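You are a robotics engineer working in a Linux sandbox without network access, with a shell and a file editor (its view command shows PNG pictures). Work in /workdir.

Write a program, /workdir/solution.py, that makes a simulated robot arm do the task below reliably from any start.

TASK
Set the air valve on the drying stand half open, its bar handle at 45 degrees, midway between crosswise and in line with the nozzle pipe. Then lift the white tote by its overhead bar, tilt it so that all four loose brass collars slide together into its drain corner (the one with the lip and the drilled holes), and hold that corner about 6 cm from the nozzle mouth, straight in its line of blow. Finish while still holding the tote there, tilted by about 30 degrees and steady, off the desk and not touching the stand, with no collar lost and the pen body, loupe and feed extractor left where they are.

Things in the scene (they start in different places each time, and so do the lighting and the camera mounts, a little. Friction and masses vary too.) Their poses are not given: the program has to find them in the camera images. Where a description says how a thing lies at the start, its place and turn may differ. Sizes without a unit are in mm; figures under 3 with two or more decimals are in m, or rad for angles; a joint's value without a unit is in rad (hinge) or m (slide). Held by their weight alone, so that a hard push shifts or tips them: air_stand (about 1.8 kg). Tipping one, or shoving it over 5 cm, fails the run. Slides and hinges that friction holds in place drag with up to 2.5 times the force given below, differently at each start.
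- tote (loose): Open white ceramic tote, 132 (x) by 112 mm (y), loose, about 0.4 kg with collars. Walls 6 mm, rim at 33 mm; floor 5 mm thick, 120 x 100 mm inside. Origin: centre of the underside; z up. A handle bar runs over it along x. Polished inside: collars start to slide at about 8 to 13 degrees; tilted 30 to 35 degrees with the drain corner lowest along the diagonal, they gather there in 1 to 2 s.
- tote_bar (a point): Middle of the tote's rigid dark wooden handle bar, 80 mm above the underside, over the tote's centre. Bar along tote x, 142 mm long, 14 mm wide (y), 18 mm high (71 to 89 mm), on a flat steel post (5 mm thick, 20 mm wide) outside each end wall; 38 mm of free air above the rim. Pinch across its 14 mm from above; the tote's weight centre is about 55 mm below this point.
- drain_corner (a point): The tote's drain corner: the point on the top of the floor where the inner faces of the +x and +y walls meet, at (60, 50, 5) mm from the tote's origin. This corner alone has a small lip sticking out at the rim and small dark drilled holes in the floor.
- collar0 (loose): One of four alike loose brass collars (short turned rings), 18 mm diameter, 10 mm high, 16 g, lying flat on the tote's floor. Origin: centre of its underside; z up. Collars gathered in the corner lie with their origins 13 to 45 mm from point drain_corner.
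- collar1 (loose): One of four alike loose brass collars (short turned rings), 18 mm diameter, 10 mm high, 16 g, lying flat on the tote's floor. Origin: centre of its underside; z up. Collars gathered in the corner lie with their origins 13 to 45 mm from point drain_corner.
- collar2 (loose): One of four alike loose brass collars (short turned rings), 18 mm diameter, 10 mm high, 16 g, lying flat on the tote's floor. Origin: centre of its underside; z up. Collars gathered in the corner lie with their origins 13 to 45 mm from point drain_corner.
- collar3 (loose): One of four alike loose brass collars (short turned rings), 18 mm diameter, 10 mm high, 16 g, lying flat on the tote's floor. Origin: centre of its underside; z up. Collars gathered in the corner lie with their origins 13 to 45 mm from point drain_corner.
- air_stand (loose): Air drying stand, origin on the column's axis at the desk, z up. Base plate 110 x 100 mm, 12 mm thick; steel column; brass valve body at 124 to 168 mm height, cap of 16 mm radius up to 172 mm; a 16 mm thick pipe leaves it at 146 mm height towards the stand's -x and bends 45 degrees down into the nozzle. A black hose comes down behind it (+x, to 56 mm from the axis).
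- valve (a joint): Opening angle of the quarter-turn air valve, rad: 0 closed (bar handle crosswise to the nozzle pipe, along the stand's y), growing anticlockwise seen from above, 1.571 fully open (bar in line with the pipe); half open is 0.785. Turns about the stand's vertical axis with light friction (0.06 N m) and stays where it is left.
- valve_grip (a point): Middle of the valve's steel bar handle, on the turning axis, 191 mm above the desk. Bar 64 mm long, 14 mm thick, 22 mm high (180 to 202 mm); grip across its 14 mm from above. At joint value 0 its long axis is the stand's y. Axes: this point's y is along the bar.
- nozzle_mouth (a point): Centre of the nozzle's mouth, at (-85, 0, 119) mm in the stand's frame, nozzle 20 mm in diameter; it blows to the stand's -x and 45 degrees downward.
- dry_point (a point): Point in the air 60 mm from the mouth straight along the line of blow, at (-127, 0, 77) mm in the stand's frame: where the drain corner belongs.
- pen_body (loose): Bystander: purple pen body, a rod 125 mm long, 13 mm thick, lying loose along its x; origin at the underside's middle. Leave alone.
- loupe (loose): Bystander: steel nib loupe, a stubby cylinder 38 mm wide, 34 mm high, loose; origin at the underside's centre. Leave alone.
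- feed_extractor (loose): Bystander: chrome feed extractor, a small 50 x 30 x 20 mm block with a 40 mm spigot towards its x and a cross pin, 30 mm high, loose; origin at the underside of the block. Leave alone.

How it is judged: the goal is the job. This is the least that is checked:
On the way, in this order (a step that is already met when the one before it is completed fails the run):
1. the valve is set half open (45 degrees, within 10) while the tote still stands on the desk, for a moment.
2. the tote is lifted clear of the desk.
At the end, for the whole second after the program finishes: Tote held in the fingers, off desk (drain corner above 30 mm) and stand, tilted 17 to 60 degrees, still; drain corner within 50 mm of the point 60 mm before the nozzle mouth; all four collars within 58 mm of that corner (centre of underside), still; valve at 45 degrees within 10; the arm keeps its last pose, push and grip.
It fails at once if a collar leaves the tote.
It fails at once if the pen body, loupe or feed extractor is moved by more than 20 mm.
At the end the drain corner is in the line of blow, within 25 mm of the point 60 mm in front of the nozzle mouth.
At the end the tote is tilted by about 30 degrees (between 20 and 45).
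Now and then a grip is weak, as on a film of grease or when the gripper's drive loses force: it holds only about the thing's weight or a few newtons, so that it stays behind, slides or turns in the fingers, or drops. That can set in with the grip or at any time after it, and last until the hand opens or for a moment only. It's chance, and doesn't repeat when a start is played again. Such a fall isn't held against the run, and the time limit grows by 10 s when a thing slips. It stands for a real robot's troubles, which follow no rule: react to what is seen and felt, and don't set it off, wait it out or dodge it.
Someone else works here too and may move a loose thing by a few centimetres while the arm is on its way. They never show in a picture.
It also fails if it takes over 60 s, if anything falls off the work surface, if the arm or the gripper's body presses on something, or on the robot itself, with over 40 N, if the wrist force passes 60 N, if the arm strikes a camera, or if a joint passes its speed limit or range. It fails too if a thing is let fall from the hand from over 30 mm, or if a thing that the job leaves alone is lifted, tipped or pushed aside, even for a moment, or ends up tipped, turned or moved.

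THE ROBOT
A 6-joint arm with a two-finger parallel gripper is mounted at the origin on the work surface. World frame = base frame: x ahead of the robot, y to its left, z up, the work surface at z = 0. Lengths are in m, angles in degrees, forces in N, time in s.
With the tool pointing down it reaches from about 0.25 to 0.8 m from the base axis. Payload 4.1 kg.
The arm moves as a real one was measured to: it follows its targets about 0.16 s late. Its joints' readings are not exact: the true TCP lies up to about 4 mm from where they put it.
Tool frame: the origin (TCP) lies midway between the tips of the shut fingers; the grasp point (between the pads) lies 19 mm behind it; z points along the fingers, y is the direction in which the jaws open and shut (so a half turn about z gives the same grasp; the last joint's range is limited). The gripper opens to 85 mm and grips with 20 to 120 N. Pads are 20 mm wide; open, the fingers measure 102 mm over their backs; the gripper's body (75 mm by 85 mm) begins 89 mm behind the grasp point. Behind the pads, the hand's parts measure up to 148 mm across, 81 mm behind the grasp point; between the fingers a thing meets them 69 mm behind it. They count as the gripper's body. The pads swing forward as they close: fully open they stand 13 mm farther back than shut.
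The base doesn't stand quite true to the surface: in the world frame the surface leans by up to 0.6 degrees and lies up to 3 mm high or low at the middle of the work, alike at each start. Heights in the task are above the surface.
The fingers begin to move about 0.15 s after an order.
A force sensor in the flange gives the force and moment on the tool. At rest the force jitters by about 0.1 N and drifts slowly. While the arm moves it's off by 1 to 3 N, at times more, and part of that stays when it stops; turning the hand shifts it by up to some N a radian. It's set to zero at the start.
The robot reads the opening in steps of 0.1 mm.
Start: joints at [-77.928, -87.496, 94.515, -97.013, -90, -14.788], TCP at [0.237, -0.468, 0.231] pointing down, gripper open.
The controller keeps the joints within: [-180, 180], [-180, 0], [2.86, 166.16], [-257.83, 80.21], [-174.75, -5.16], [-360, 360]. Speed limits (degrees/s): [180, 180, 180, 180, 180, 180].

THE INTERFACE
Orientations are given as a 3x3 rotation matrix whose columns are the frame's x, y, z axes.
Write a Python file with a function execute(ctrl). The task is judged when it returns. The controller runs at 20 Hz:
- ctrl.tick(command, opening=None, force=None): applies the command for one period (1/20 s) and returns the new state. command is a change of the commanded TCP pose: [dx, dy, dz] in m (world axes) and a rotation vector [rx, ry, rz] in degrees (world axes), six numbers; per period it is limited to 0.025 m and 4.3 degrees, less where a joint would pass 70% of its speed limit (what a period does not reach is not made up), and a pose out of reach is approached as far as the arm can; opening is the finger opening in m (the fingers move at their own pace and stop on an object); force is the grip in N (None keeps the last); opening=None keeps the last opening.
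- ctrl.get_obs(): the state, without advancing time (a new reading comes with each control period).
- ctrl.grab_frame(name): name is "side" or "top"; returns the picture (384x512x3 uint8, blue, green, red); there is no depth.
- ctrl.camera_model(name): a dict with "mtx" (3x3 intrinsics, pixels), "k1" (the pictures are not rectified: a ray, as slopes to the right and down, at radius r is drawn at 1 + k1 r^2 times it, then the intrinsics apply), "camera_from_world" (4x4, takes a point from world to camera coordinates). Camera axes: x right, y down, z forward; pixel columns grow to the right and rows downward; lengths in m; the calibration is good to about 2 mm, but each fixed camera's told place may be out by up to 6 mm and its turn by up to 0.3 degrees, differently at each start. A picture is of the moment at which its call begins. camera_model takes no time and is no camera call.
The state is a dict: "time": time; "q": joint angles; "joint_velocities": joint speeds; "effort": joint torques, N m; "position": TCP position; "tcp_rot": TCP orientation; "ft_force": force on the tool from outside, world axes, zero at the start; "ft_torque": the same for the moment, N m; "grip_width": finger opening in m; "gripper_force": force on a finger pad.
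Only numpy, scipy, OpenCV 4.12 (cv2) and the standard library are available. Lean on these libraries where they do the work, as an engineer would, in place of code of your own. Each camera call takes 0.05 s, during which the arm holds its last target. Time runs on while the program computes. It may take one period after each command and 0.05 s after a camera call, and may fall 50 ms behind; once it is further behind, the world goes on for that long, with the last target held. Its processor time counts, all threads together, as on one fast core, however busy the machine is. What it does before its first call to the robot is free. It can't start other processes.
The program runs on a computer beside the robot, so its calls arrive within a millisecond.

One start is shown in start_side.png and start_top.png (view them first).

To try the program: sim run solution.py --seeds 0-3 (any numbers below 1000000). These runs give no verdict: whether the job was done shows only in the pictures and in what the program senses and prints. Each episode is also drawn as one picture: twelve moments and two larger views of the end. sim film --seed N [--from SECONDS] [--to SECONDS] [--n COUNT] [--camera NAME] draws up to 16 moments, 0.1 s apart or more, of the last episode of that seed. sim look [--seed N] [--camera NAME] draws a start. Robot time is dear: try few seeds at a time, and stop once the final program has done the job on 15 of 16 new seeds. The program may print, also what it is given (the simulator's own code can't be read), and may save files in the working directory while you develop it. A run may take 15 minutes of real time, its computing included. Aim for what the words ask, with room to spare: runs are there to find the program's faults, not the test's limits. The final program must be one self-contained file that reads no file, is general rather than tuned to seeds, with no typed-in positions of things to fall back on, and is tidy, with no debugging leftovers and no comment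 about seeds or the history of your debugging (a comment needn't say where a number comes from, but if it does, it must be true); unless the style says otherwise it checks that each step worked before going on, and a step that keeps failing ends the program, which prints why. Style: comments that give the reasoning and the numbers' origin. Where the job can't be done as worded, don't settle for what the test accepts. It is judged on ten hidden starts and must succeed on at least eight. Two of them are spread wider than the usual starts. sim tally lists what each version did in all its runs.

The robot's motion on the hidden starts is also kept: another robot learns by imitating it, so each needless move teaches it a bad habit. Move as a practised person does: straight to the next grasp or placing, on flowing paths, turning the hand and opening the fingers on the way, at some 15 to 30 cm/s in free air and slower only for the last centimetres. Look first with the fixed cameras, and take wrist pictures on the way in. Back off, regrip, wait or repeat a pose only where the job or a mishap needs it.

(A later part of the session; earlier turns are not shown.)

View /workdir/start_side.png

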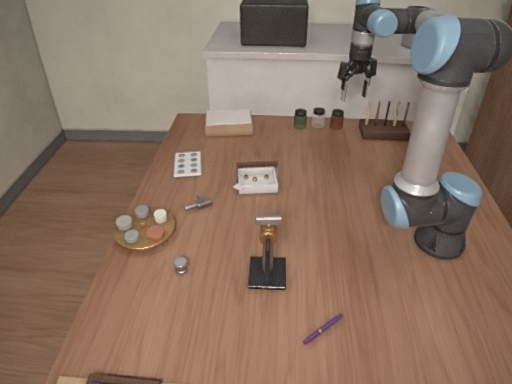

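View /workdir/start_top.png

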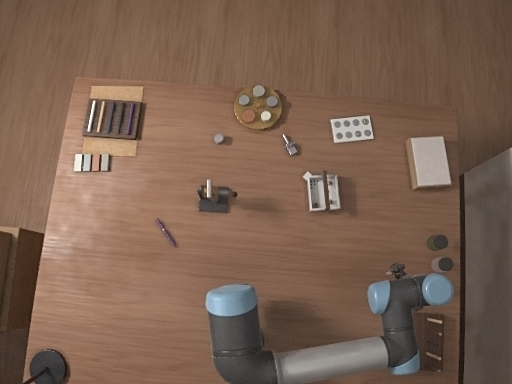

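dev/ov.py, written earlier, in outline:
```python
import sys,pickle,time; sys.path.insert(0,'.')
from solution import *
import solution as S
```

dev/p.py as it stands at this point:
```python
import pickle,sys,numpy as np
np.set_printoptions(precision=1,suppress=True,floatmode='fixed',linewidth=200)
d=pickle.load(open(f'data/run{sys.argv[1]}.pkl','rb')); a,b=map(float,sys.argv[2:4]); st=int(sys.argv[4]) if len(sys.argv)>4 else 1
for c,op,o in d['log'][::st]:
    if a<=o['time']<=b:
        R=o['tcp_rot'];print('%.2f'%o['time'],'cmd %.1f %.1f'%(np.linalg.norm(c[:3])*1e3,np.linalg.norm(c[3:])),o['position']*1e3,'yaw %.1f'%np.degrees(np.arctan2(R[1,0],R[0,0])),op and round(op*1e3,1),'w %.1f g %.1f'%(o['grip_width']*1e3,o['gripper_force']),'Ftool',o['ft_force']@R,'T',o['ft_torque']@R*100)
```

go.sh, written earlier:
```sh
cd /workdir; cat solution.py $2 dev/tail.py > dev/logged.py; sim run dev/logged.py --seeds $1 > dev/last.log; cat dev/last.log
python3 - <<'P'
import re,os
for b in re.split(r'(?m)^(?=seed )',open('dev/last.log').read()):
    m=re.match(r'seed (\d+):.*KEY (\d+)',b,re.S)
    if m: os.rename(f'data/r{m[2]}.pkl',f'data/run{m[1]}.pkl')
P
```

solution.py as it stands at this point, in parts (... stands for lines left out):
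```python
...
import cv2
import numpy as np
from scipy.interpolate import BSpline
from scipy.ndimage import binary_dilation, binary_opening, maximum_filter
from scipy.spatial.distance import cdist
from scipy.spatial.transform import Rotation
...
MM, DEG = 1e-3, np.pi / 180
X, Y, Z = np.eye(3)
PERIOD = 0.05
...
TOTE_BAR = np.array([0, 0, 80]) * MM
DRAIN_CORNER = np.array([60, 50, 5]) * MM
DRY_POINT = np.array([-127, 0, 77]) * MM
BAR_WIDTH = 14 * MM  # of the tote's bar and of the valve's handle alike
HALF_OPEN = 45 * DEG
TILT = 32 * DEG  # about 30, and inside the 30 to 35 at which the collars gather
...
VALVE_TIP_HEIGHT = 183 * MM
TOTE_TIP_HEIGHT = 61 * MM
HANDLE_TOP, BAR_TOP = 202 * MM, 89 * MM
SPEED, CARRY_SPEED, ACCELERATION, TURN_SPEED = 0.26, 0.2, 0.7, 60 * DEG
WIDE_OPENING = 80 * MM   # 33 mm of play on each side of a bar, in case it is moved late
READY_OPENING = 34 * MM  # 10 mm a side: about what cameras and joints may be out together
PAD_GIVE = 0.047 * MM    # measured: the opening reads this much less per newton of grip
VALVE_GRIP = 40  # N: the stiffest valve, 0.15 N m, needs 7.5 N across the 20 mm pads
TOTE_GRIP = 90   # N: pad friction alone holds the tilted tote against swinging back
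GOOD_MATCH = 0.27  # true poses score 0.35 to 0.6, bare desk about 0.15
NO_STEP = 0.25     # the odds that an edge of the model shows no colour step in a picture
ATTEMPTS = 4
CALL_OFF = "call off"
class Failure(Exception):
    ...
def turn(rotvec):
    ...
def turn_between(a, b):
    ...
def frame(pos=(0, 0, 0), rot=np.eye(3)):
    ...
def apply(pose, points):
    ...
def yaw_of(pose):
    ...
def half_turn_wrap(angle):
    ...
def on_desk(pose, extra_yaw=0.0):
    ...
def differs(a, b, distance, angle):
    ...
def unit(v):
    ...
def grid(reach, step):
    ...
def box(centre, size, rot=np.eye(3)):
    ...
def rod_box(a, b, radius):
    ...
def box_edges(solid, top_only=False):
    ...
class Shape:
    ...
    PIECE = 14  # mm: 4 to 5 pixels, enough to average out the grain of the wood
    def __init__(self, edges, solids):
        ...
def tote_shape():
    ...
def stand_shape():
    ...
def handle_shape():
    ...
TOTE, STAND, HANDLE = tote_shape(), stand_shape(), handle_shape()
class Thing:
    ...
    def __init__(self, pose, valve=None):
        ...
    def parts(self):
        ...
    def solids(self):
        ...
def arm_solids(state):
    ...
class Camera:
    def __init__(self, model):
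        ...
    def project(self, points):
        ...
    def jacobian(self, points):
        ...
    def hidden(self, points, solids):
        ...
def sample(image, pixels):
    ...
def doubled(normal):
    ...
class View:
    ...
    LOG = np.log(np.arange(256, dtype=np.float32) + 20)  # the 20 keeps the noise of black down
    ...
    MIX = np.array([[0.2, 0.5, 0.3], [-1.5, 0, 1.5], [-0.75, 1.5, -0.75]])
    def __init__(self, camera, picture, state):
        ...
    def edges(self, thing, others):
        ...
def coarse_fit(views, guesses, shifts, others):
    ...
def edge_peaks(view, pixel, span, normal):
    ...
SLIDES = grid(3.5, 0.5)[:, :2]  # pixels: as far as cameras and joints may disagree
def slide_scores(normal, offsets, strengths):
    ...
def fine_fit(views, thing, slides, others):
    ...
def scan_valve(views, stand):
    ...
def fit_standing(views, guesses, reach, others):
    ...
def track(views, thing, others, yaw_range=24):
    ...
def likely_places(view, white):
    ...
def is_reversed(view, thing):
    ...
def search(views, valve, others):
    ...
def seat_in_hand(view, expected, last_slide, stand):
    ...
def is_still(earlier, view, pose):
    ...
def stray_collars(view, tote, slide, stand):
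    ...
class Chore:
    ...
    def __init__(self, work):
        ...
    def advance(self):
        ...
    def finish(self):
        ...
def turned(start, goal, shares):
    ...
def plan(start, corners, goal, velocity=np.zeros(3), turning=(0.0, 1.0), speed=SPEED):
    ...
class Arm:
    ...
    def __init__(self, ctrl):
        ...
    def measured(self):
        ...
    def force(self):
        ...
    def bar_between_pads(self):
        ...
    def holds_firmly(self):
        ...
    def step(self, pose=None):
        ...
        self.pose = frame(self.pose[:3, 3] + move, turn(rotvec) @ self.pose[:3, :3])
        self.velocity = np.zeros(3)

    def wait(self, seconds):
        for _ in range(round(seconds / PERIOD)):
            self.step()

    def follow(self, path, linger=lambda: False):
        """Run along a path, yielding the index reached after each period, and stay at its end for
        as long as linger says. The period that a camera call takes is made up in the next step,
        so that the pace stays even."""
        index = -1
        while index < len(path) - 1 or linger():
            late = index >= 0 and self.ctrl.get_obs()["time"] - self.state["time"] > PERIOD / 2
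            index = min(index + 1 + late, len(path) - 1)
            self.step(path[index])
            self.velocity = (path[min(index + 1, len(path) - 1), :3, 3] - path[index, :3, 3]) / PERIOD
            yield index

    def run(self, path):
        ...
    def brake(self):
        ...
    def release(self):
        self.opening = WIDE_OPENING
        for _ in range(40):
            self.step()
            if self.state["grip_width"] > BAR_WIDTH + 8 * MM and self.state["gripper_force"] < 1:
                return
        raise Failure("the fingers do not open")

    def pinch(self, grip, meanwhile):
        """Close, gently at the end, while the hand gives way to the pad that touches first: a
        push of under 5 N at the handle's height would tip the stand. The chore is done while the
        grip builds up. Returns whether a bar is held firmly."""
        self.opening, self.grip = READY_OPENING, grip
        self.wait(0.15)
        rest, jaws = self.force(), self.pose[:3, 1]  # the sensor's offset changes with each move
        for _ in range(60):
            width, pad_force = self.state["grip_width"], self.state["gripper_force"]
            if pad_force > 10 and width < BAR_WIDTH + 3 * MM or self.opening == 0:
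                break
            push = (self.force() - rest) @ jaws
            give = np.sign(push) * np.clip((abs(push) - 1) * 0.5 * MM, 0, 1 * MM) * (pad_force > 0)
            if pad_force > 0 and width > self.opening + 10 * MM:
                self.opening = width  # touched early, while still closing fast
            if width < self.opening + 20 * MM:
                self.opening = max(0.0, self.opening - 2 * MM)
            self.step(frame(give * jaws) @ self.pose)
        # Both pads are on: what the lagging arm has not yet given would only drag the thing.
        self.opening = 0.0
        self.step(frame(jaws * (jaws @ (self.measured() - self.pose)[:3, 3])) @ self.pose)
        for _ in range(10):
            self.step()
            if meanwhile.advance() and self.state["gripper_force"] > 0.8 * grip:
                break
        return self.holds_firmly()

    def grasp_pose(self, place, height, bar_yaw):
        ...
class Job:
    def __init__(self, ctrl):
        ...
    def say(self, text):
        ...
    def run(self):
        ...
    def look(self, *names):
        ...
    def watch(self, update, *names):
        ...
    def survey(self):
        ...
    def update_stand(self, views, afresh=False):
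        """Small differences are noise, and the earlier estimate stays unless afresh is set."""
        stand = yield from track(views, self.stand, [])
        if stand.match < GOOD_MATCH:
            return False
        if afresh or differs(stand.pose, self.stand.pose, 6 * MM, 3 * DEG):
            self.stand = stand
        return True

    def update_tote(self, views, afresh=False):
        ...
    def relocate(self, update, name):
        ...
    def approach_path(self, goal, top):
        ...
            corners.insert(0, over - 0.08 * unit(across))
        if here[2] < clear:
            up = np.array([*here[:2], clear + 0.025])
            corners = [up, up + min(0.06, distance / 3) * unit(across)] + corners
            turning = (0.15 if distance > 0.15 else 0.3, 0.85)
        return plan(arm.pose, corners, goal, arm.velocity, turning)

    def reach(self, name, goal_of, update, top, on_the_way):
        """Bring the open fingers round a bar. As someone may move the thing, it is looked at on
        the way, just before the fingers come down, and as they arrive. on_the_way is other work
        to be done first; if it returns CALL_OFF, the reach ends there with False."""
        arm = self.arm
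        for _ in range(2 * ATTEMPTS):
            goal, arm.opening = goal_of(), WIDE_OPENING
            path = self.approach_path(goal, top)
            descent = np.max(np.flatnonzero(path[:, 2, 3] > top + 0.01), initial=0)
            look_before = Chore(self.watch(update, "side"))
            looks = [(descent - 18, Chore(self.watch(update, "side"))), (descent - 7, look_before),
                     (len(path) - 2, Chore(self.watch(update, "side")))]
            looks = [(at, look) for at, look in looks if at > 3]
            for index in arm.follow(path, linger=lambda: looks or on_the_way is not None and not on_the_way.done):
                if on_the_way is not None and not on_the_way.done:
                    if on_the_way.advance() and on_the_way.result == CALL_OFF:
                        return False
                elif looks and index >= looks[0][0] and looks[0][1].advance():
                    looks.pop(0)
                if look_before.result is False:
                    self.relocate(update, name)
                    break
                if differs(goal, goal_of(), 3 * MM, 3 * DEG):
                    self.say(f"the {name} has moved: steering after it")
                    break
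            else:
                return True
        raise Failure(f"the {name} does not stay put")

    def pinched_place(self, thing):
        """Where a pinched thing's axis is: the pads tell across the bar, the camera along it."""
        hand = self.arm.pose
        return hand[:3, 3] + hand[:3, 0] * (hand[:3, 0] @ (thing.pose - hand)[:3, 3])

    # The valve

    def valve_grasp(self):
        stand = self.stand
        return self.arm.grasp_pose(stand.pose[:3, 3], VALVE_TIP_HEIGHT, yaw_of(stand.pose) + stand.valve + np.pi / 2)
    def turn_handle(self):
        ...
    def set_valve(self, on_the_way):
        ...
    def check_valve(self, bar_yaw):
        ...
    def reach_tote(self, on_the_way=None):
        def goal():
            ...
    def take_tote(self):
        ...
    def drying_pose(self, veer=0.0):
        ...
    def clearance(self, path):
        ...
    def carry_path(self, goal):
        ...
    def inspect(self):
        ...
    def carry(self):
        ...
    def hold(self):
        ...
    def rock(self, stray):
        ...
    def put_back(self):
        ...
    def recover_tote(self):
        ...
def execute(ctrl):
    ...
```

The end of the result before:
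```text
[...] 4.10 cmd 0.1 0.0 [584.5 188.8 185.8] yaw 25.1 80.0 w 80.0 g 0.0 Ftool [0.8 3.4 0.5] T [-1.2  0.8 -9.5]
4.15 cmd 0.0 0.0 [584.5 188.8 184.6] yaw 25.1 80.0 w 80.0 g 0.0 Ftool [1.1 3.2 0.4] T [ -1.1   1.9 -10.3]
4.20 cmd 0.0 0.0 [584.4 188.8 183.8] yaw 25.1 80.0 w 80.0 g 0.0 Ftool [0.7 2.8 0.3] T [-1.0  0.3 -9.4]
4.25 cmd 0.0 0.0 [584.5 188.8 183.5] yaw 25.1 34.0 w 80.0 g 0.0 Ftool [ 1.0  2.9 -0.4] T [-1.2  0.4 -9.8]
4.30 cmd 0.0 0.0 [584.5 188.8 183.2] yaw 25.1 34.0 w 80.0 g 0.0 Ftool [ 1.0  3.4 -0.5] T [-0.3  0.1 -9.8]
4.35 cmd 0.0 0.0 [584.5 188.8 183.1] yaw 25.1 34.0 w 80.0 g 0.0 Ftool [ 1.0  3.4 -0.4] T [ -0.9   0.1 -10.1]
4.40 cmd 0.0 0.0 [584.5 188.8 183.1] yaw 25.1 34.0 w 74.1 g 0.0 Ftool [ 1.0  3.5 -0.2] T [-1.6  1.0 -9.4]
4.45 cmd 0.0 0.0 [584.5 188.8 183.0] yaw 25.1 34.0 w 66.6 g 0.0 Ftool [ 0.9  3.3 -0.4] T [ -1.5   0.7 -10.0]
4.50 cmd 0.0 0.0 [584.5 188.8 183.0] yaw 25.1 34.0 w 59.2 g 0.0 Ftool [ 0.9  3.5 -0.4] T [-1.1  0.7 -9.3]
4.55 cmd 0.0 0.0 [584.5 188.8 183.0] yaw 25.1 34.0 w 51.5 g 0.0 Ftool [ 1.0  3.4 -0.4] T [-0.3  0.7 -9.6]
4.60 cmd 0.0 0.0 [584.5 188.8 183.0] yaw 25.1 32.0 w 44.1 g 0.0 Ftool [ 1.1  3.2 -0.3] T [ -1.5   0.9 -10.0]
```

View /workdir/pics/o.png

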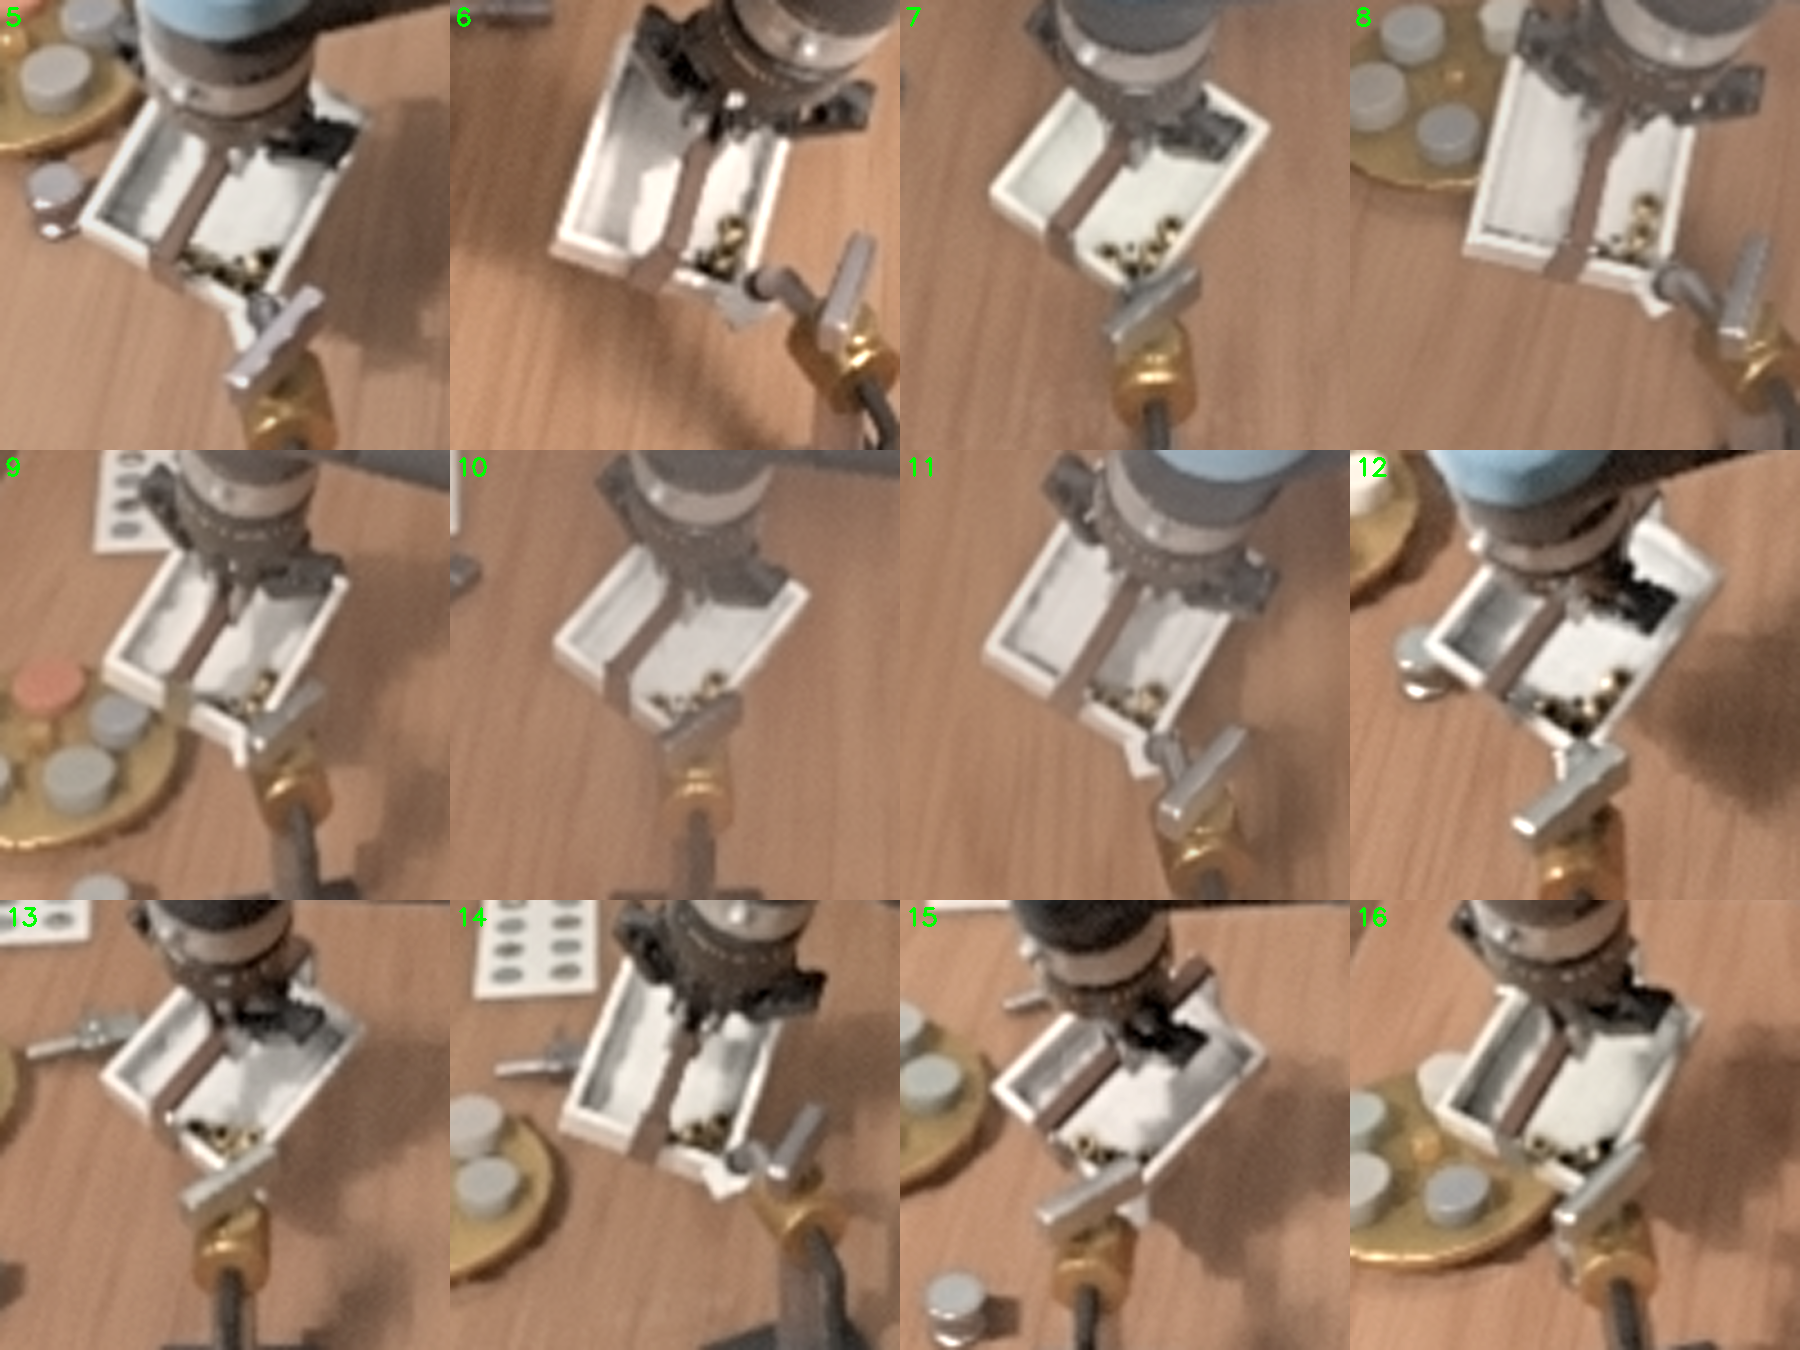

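```bash
cd /workdir; python3 - <<'E'
s=open('solution.py').read()
def rep(a,b):
    global s
    assert s.count(a)==1,(a,s.count(a)); s=s.replace(a,b)
def sub(a,b,new):
    global s
    i=s.index(a); j=s.index(b,i); s=s[:i]+new+s[j:]
sub("    def reach(","    def pinched_place(",'''    def reach(self, name, goal_of, update, top, on_the_way):
        """Bring the open fingers round a bar. As someone may move the thing, it is looked at on
        the way, just before the fingers come down, and as they begin to close. on_the_way is other
        work to be done first; if it returns CALL_OFF, the reach ends there with False."""
        arm = self.arm
        for _ in range(2 * ATTEMPTS):
            goal, arm.opening = goal_of(), WIDE_OPENING
            path = self.approach_path(goal, top)
            descent = np.max(np.flatnonzero(path[:, 2, 3] > top + 0.01), initial=0)
            early, late = Chore(self.watch(update, "side")), Chore(self.watch(update, "side"))
            looks = [(at, look) for at, look in ((descent - 18, early), (descent - 7, late)) if at > 3]
            for index in arm.follow(path):
                if on_the_way is not None and not on_the_way.done:
                    if on_the_way.advance() and on_the_way.result == CALL_OFF:
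                        return False
                elif looks and index >= looks[0][0] and looks[0][1].advance():
                    looks.pop(0)
                if late.result is False:
                    self.relocate(update, name)
                    break
                if differs(goal, goal_of(), 3 * MM, 3 * DEG):
                    break
            else:
                if on_the_way is not None and on_the_way.finish() == CALL_OFF:
                    return False
                arm.opening = WIDE_OPENING - 15 * MM
                arm.wait(0.15)  # the arm's lag
                Chore(self.watch(update, "side")).finish()
                if not differs(goal, goal_of(), 3 * MM, 3 * DEG):
                    return True
            self.say(f"the {name} has moved: steering after it")
        raise Failure(f"the {name} does not stay put")

''')
sub("    def follow(","            late = ",'''    def follow(self, path):
        """Run along a path, yielding the index reached after each period. The period that a
        camera call takes is made up in the next step, so that the pace stays even."""
        index = -1
        while index < len(path) - 1:
''')
rep('''        """Small differences are noise, and the earlier estimate stays unless afresh is set."""
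''','''        """Unless afresh is set, small differences count as noise, and the valve's angle, which
        the fingers may be hiding, is kept."""
''')
rep('''        if afresh or differs(stand.pose, self.stand.pose, 6 * MM, 3 * DEG):
            self.stand = stand
''','''        if afresh:
            self.stand = stand
        elif differs(stand.pose, self.stand.pose, 6 * MM, 3 * DEG):
            self.stand = Thing(stand.pose, self.stand.valve)
''')
rep("        self.wait(0.15)\n        rest, jaws","        self.step()\n        rest, jaws")
rep("            if width < self.opening + 20 * MM:","            if width < self.opening + 16 * MM:")
open('solution.py','w').write(s)
E
cat > dev/fault.py <<'E'

class _Fault:
    """trigger: tilt of the hand in degrees (or -1: as the lift starts); then the pads are eased"""
    def __init__(s,c): s.c=c; s.t0=None; s.over=False; s.n=0
    def __getattr__(s,n): return getattr(s.c,n)
    def tick(s,cmd,opening=None,force=None):
        trig,op,dur,fake=FAULT
        o=s.c.get_obs(); tilt=np.degrees(np.arccos(min(1,-o['tcp_rot'][2,2])))
        if s.t0 is None and ((trig==-2 and o['gripper_force']>35 and abs(cmd[5])>1) or o['gripper_force']>80 and (tilt>trig if trig>=0 else cmd[2]>.001)): s.t0=o['time']; print('FAULT at',s.t0)
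        on=s.t0 is not None and not s.over
        if on and (o['time']-s.t0>dur or opening>.02): s.over=True; on=False
        r=s.c.tick(cmd,op if on else opening,force)
        if fake and s.t0 is not None and r['time']-s.t0<dur+.5 and opening<.02 and s.n==0 and r['grip_width']>.008:
            r=dict(r,gripper_force=89.,grip_width=.0098)
        if s.t0 is not None and opening>.02: s.n=1
        return r
_ex0=execute
def execute(ctrl): _ex0(_Fault(ctrl))
E
f(){ (echo "FAULT=$2"; cat dev/fault.py) > dev/f.py; echo "=== $2"; bash dev/go.sh $1 dev/f.py | grep -v "track \[.* v " | grep -v search; }
f 14 "(25,.0134,99,True)"; f 9 "(31.5,.0137,0.25,True)"; f 10 "(31,.03,0.4,False)"
```

```text
=== (25,.0134,99,True)
seed 14: ran (13.65 s)
  peaks (forces smoothed over 0.04 s; joint_speed as a share of its limit): {'wrist_N': 14.41, 'joint_speed': 0.32}
  printed:
       . 4.95 pinch True gave [ 0.2 -0.2  0. ] w 11.7 f 41
      7.0 s: valve set: 2 degrees off by the hand, 1 by the camera
       . 7.25 track [ 593. -162.   -0.] yaw 41.0  m 0.41 
       . 7.60 track [ 594. -162.   -0.] yaw 41.5  m 0.40 
       . 8.45 track [ 594. -162.    0.] yaw 41.9  m 0.42 
       . 9.75 track [ 593. -161.    0.] yaw 42.5  m 0.42 
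       . 9.75 pinch True gave [ 0.1 -0.1  0. ] w 9.8 f 89
       . 9.75 carry n 34 clearance 28
       . 10.65 seat (np.True_, array([0. , 0.5])) [ 25. -34. -13.  -8. -20. -15.  -7.  -7. -18.]
       . 11.00 seat (np.True_, array([0. , 0.5])) [35. -6. 15.  2. -5. -3.  6.  2. -3.]
    FAULT at 11.05
       . 11.80 seat (np.True_, array([-0.5,  1. ])) [32. 21. 29. 20. 16.  7. 21. 12. -0.]
       . 12.25 seat (np.True_, array([-0.5,  1. ])) [32. 19. 26. 20. 18.  8. 19. 12. -1.]
     12.3 s: done: the tote is held tilted and still at the nozzle, its collars gathered
    KEY 03956013
seed 14 drawn, picture: /workdir/pics/film_74_14.png
1 run
=== (31.5,.0137,0.25,True)
seed 9: ran (15.65 s)
  peaks (forces smoothed over 0.04 s; joint_speed as a share of its limit): {'wrist_N': 14.61, 'joint_speed': 0.29}; upsets: ['air_stand was moved 22 mm at 3.6 s']
  printed:
      3.8 s: the stand has moved: steering after it
       . 5.75 pinch True gave [ 0.8 -0.9  0. ] w 11.7 f 41
      8.2 s: valve set: 1 degrees off by the hand, 2 by the camera
       . 8.60 track [ 519. -222.   -0.] yaw 29.9  m 0.37 
       . 9.15 track [ 519. -222.   -0.] yaw 30.0  m 0.40 
       . 10.00 track [ 519. -222.   -0.] yaw 30.0  m 0.39 
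       . 11.30 track [ 518. -220.   -0.] yaw 30.8  m 0.40 
       . 11.30 pinch True gave [ 0.2 -0.3  0. ] w 9.8 f 89
       . 11.30 carry n 43 clearance 28
       . 12.20 seat (np.True_, array([0., 1.])) [ 19. -35. -25. -21. -21. -27. -14. -11. -26.]
       . 12.75 seat (np.True_, array([-0.5,  1. ])) [ 29. -16.   4.  -4. -10. -13.   1.   4.  -9.]
    FAULT at 13.25
       . 13.80 seat (np.True_, array([-0.5,  1. ])) [25. 27. 29. 17.  5. -4.  8. 16.  8.]
       . 14.25 seat (np.True_, array([-0.5,  1. ])) [25. 27. 28. 16.  6. -6.  8. 16.  7.]
     14.3 s: done: the tote is held tilted and still at the nozzle, its collars gathered
    KEY 01516477
seed 9 drawn, picture: /workdir/pics/film_75_9.png
1 run
=== (31,.03,0.4,False)
seed 10: ran (19.65 s)
  peaks (forces smoothed over 0.04 s; joint_speed as a share of its limit): {'wrist_N': 19.72, 'joint_speed': 0.32}
  printed:
       . 4.90 pinch True gave [ 0.4 -1.1  0. ] w 11.7 f 41
      7.0 s: valve set: 1 degrees off by the hand, 1 by the camera
       . 7.65 track [ 549. -295.    0.] yaw 30.6  m 0.39 
       . 8.20 track [ 549. -295.   -0.] yaw 31.3  m 0.34 
       . 9.00 track [ 549. -295.   -0.] yaw 31.3  m 0.34 
       . 10.30 track [ 547. -291.    0.] yaw 30.4  m 0.37 
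       . 10.30 pinch True gave [ 0.2 -0.3  0. ] w 9.7 f 89
       . 10.30 carry n 42 clearance 28
       . 11.20 seat (np.True_, array([0.5, 1. ])) [  7. -45. -37. -27. -35. -35. -25. -18. -33.]
       . 11.70 seat (np.True_, array([0. , 1.5])) [ 12. -30. -17. -16. -28. -29. -20.  -8. -25.]
    FAULT at 12.15
     12.9 s: the tote has left the fingers: looking for it
       . 13.55 track [567. -46.  -0.] yaw 42.1  m 0.35 
       . 14.85 track [567. -46.   0.] yaw 41.8  m 0.36 
       . 16.15 track [564. -43.   0.] yaw 42.9  m 0.37 
       . 16.15 pinch True gave [ 0.1 -0.1  0. ] w 9.8 f 89
       . 16.15 carry n 26 clearance 26
       . 17.05 seat (np.True_, array([0.5, 1. ])) [ 11. -28. -13. -16. -21. -23. -17. -14. -26.]
       . 17.80 seat (np.True_, array([0.5, 2. ])) [ 15.  -8.   5.  10.  -6. -14.  -2.   1. -10.]
       . 18.25 seat (np.True_, array([0.5, 2. ])) [ 15. -10.   4.  10.  -5. -14.  -3.  -2. -10.]
     18.4 s: done: the tote is held tilted and still at the nozzle, its collars gathered
    KEY 06048970
seed 10 drawn, picture: /workdir/pics/film_76_10.png
1 run
```

```bash
cd /workdir; cp data/run9.pkl keep/slip9.pkl; cat > dev/t10.py <<'E'
import sys; sys.path.insert(0,'dev')
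from ov import *
d=pickle.load(open('keep/slip9.pkl','rb')); C={n:Camera(m) for n,m in d['M'].items()}
fr=d['frames']; V=[View(C[n],f,o) for n,o,f in fr]
st=F(search(V[:2],0.,[]))
for k in(0,1): V[k].camera.shift+=st.slides[k]
v=V[-1]; st=F(track([v],st,[]))
seat=frame((0,0,.061),np.diag([1.,-1,-1])); ims=[]
for a,dr in ((0,0),(0,1),(-12,1),(-20,1)):
    t=Thing(v.tool@seat@frame(TOTE_BAR,turn(a*DEG*Y))@frame(-TOTE_BAR)); t.slides=np.array([[-.5,1]])
    ims.append(overlay(v,v.picture,t,0,[st],h=40,sc=6,draw=dr))
tops=[cv2.resize(cv2.imread(f'pics/film_73_{s}.png')[780:980,180:380],(480,480),interpolation=cv2.INTER_CUBIC) for s in range(9,17)]
cv2.imwrite('pics/o.png',np.vstack([np.hstack(ims),np.hstack(tops[:4]),np.hstack(tops[4:])]))
E
python3 dev/t10.py; python3 dev/p.py 9 12.9 14
```

View /workdir/pics/o.png

```text
12.90 cmd 10.0 1.6 [666.5 -82.9 164.9] yaw 62.6 0.0 w 9.7 g 88.5 Ftool [ 1.6 -5.8  2.8] T [ 80.3 103.5   8.9]
12.95 cmd 10.0 1.3 [673.2 -74.9 164.9] yaw 64.0 0.0 w 9.7 g 88.5 Ftool [ 2.3 -6.1  3.1] T [ 84.3 104.7  10.3]
13.00 cmd 10.0 1.0 [679.5 -66.9 164.9] yaw 65.2 0.0 w 9.7 g 88.5 Ftool [ 3.7 -4.8  2.4] T [ 82.5 127.0   9.6]
13.05 cmd 9.9 0.7 [685.5 -58.8 165.0] yaw 66.3 0.0 w 9.7 g 88.5 Ftool [ 2.9 -5.8  2.5] T [ 86.8 117.6   9.6]
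13.10 cmd 8.4 0.3 [690.9 -50.4 165.0] yaw 67.1 0.0 w 9.7 g 88.6 Ftool [ 3.2 -6.8  2.2] T [ 91.1 120.9  11.3]
13.15 cmd 6.7 0.1 [695.7 -42.0 165.0] yaw 67.8 0.0 w 9.7 g 88.6 Ftool [ 2.3 -6.4  2.3] T [ 88.4 129.4  11.0]
13.20 cmd 5.2 0.0 [699.5 -33.9 165.0] yaw 68.2 0.0 w 9.7 g 88.6 Ftool [ 1.8 -6.3  2.4] T [ 89.2 135.3  10.4]
13.25 cmd 4.1 0.0 [702.3 -26.6 165.0] yaw 68.5 0.0 w 9.7 g 88.6 Ftool [ 2.6 -4.7  3.5] T [ 90.4 139.3  11.3]
13.30 cmd 3.2 0.0 [704.1 -20.4 165.1] yaw 68.6 13.7 w 9.7 g 88.6 Ftool [ 3.0 -5.1  2.2] T [ 92.7 138.9  11.7]
13.35 cmd 2.5 0.0 [705.0 -15.1 165.0] yaw 68.7 13.7 w 9.7 g 88.6 Ftool [ 3.1 -5.8  3.2] T [ 94.4 137.3  11.0]
13.40 cmd 1.9 0.0 [705.3 -10.9 165.1] yaw 68.8 13.7 w 9.7 g 88.6 Ftool [ 3.3 -6.1  2.8] T [ 95.5 134.8  10.2]
13.45 cmd 1.1 0.0 [705.3  -7.5 165.1] yaw 68.8 13.7 w 13.5 g 11.1 Ftool [ 3.8 -5.8  2.8] T [ 99.2 132.9  10.4]
13.50 cmd 0.0 0.0 [705.0  -4.9 165.1] yaw 68.8 13.7 w 13.7 g 5.8 Ftool [ 3.3 -5.9  3.1] T [ 99.4 121.7  10.6]
13.55 cmd 0.0 0.0 [704.7  -3.2 165.2] yaw 68.8 13.7 w 13.7 g 5.8 Ftool [ 3.4 -6.0  2.3] T [103.7 121.0  10.0]
13.60 cmd 0.0 0.0 [704.5  -2.2 165.2] yaw 68.8 0.0 w 13.7 g 5.8 Ftool [ 3.4 -5.8  2.8] T [100.5 122.4   9.8]
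13.65 cmd 0.0 0.0 [704.4  -1.6 165.2] yaw 68.8 0.0 w 13.7 g 5.7 Ftool [ 3.4 -5.6  3.0] T [ 99.2 123.6   9.6]
13.70 cmd 0.0 0.0 [704.3  -1.3 165.2] yaw 68.8 0.0 w 13.7 g 5.7 Ftool [ 3.5 -5.7  3.0] T [ 98.8 126.3   9.3]
13.75 cmd 0.0 0.0 [704.3  -1.0 165.2] yaw 68.8 0.0 w 9.5 g 92.1 Ftool [ 1.8 -5.6  4.2] T [99.6 72.7  6.9]
13.80 cmd 0.0 0.0 [704.3  -1.0 165.2] yaw 68.8 0.0 w 9.5 g 91.2 Ftool [ 3.0 -5.7  3.0] T [ 98.9 117.9   8.9]
13.90 cmd 0.0 0.0 [704.2  -1.0 165.2] yaw 68.8 0.0 w 9.5 g 91.3 Ftool [ 2.8 -5.7  3.4] T [ 98.6 120.2   8.3]
13.95 cmd 0.0 0.0 [704.2  -1.0 165.2] yaw 68.8 0.0 w 9.5 g 91.3 Ftool [ 2.9 -5.7  3.0] T [ 98.2 119.8   8.6]
14.00 cmd 0.0 0.0 [704.2  -1.0 165.2] yaw 68.8 0.0 w 9.5 g 91.3 Ftool [ 2.9 -5.6  3.1] T [ 98.1 120.2   9.9]
```

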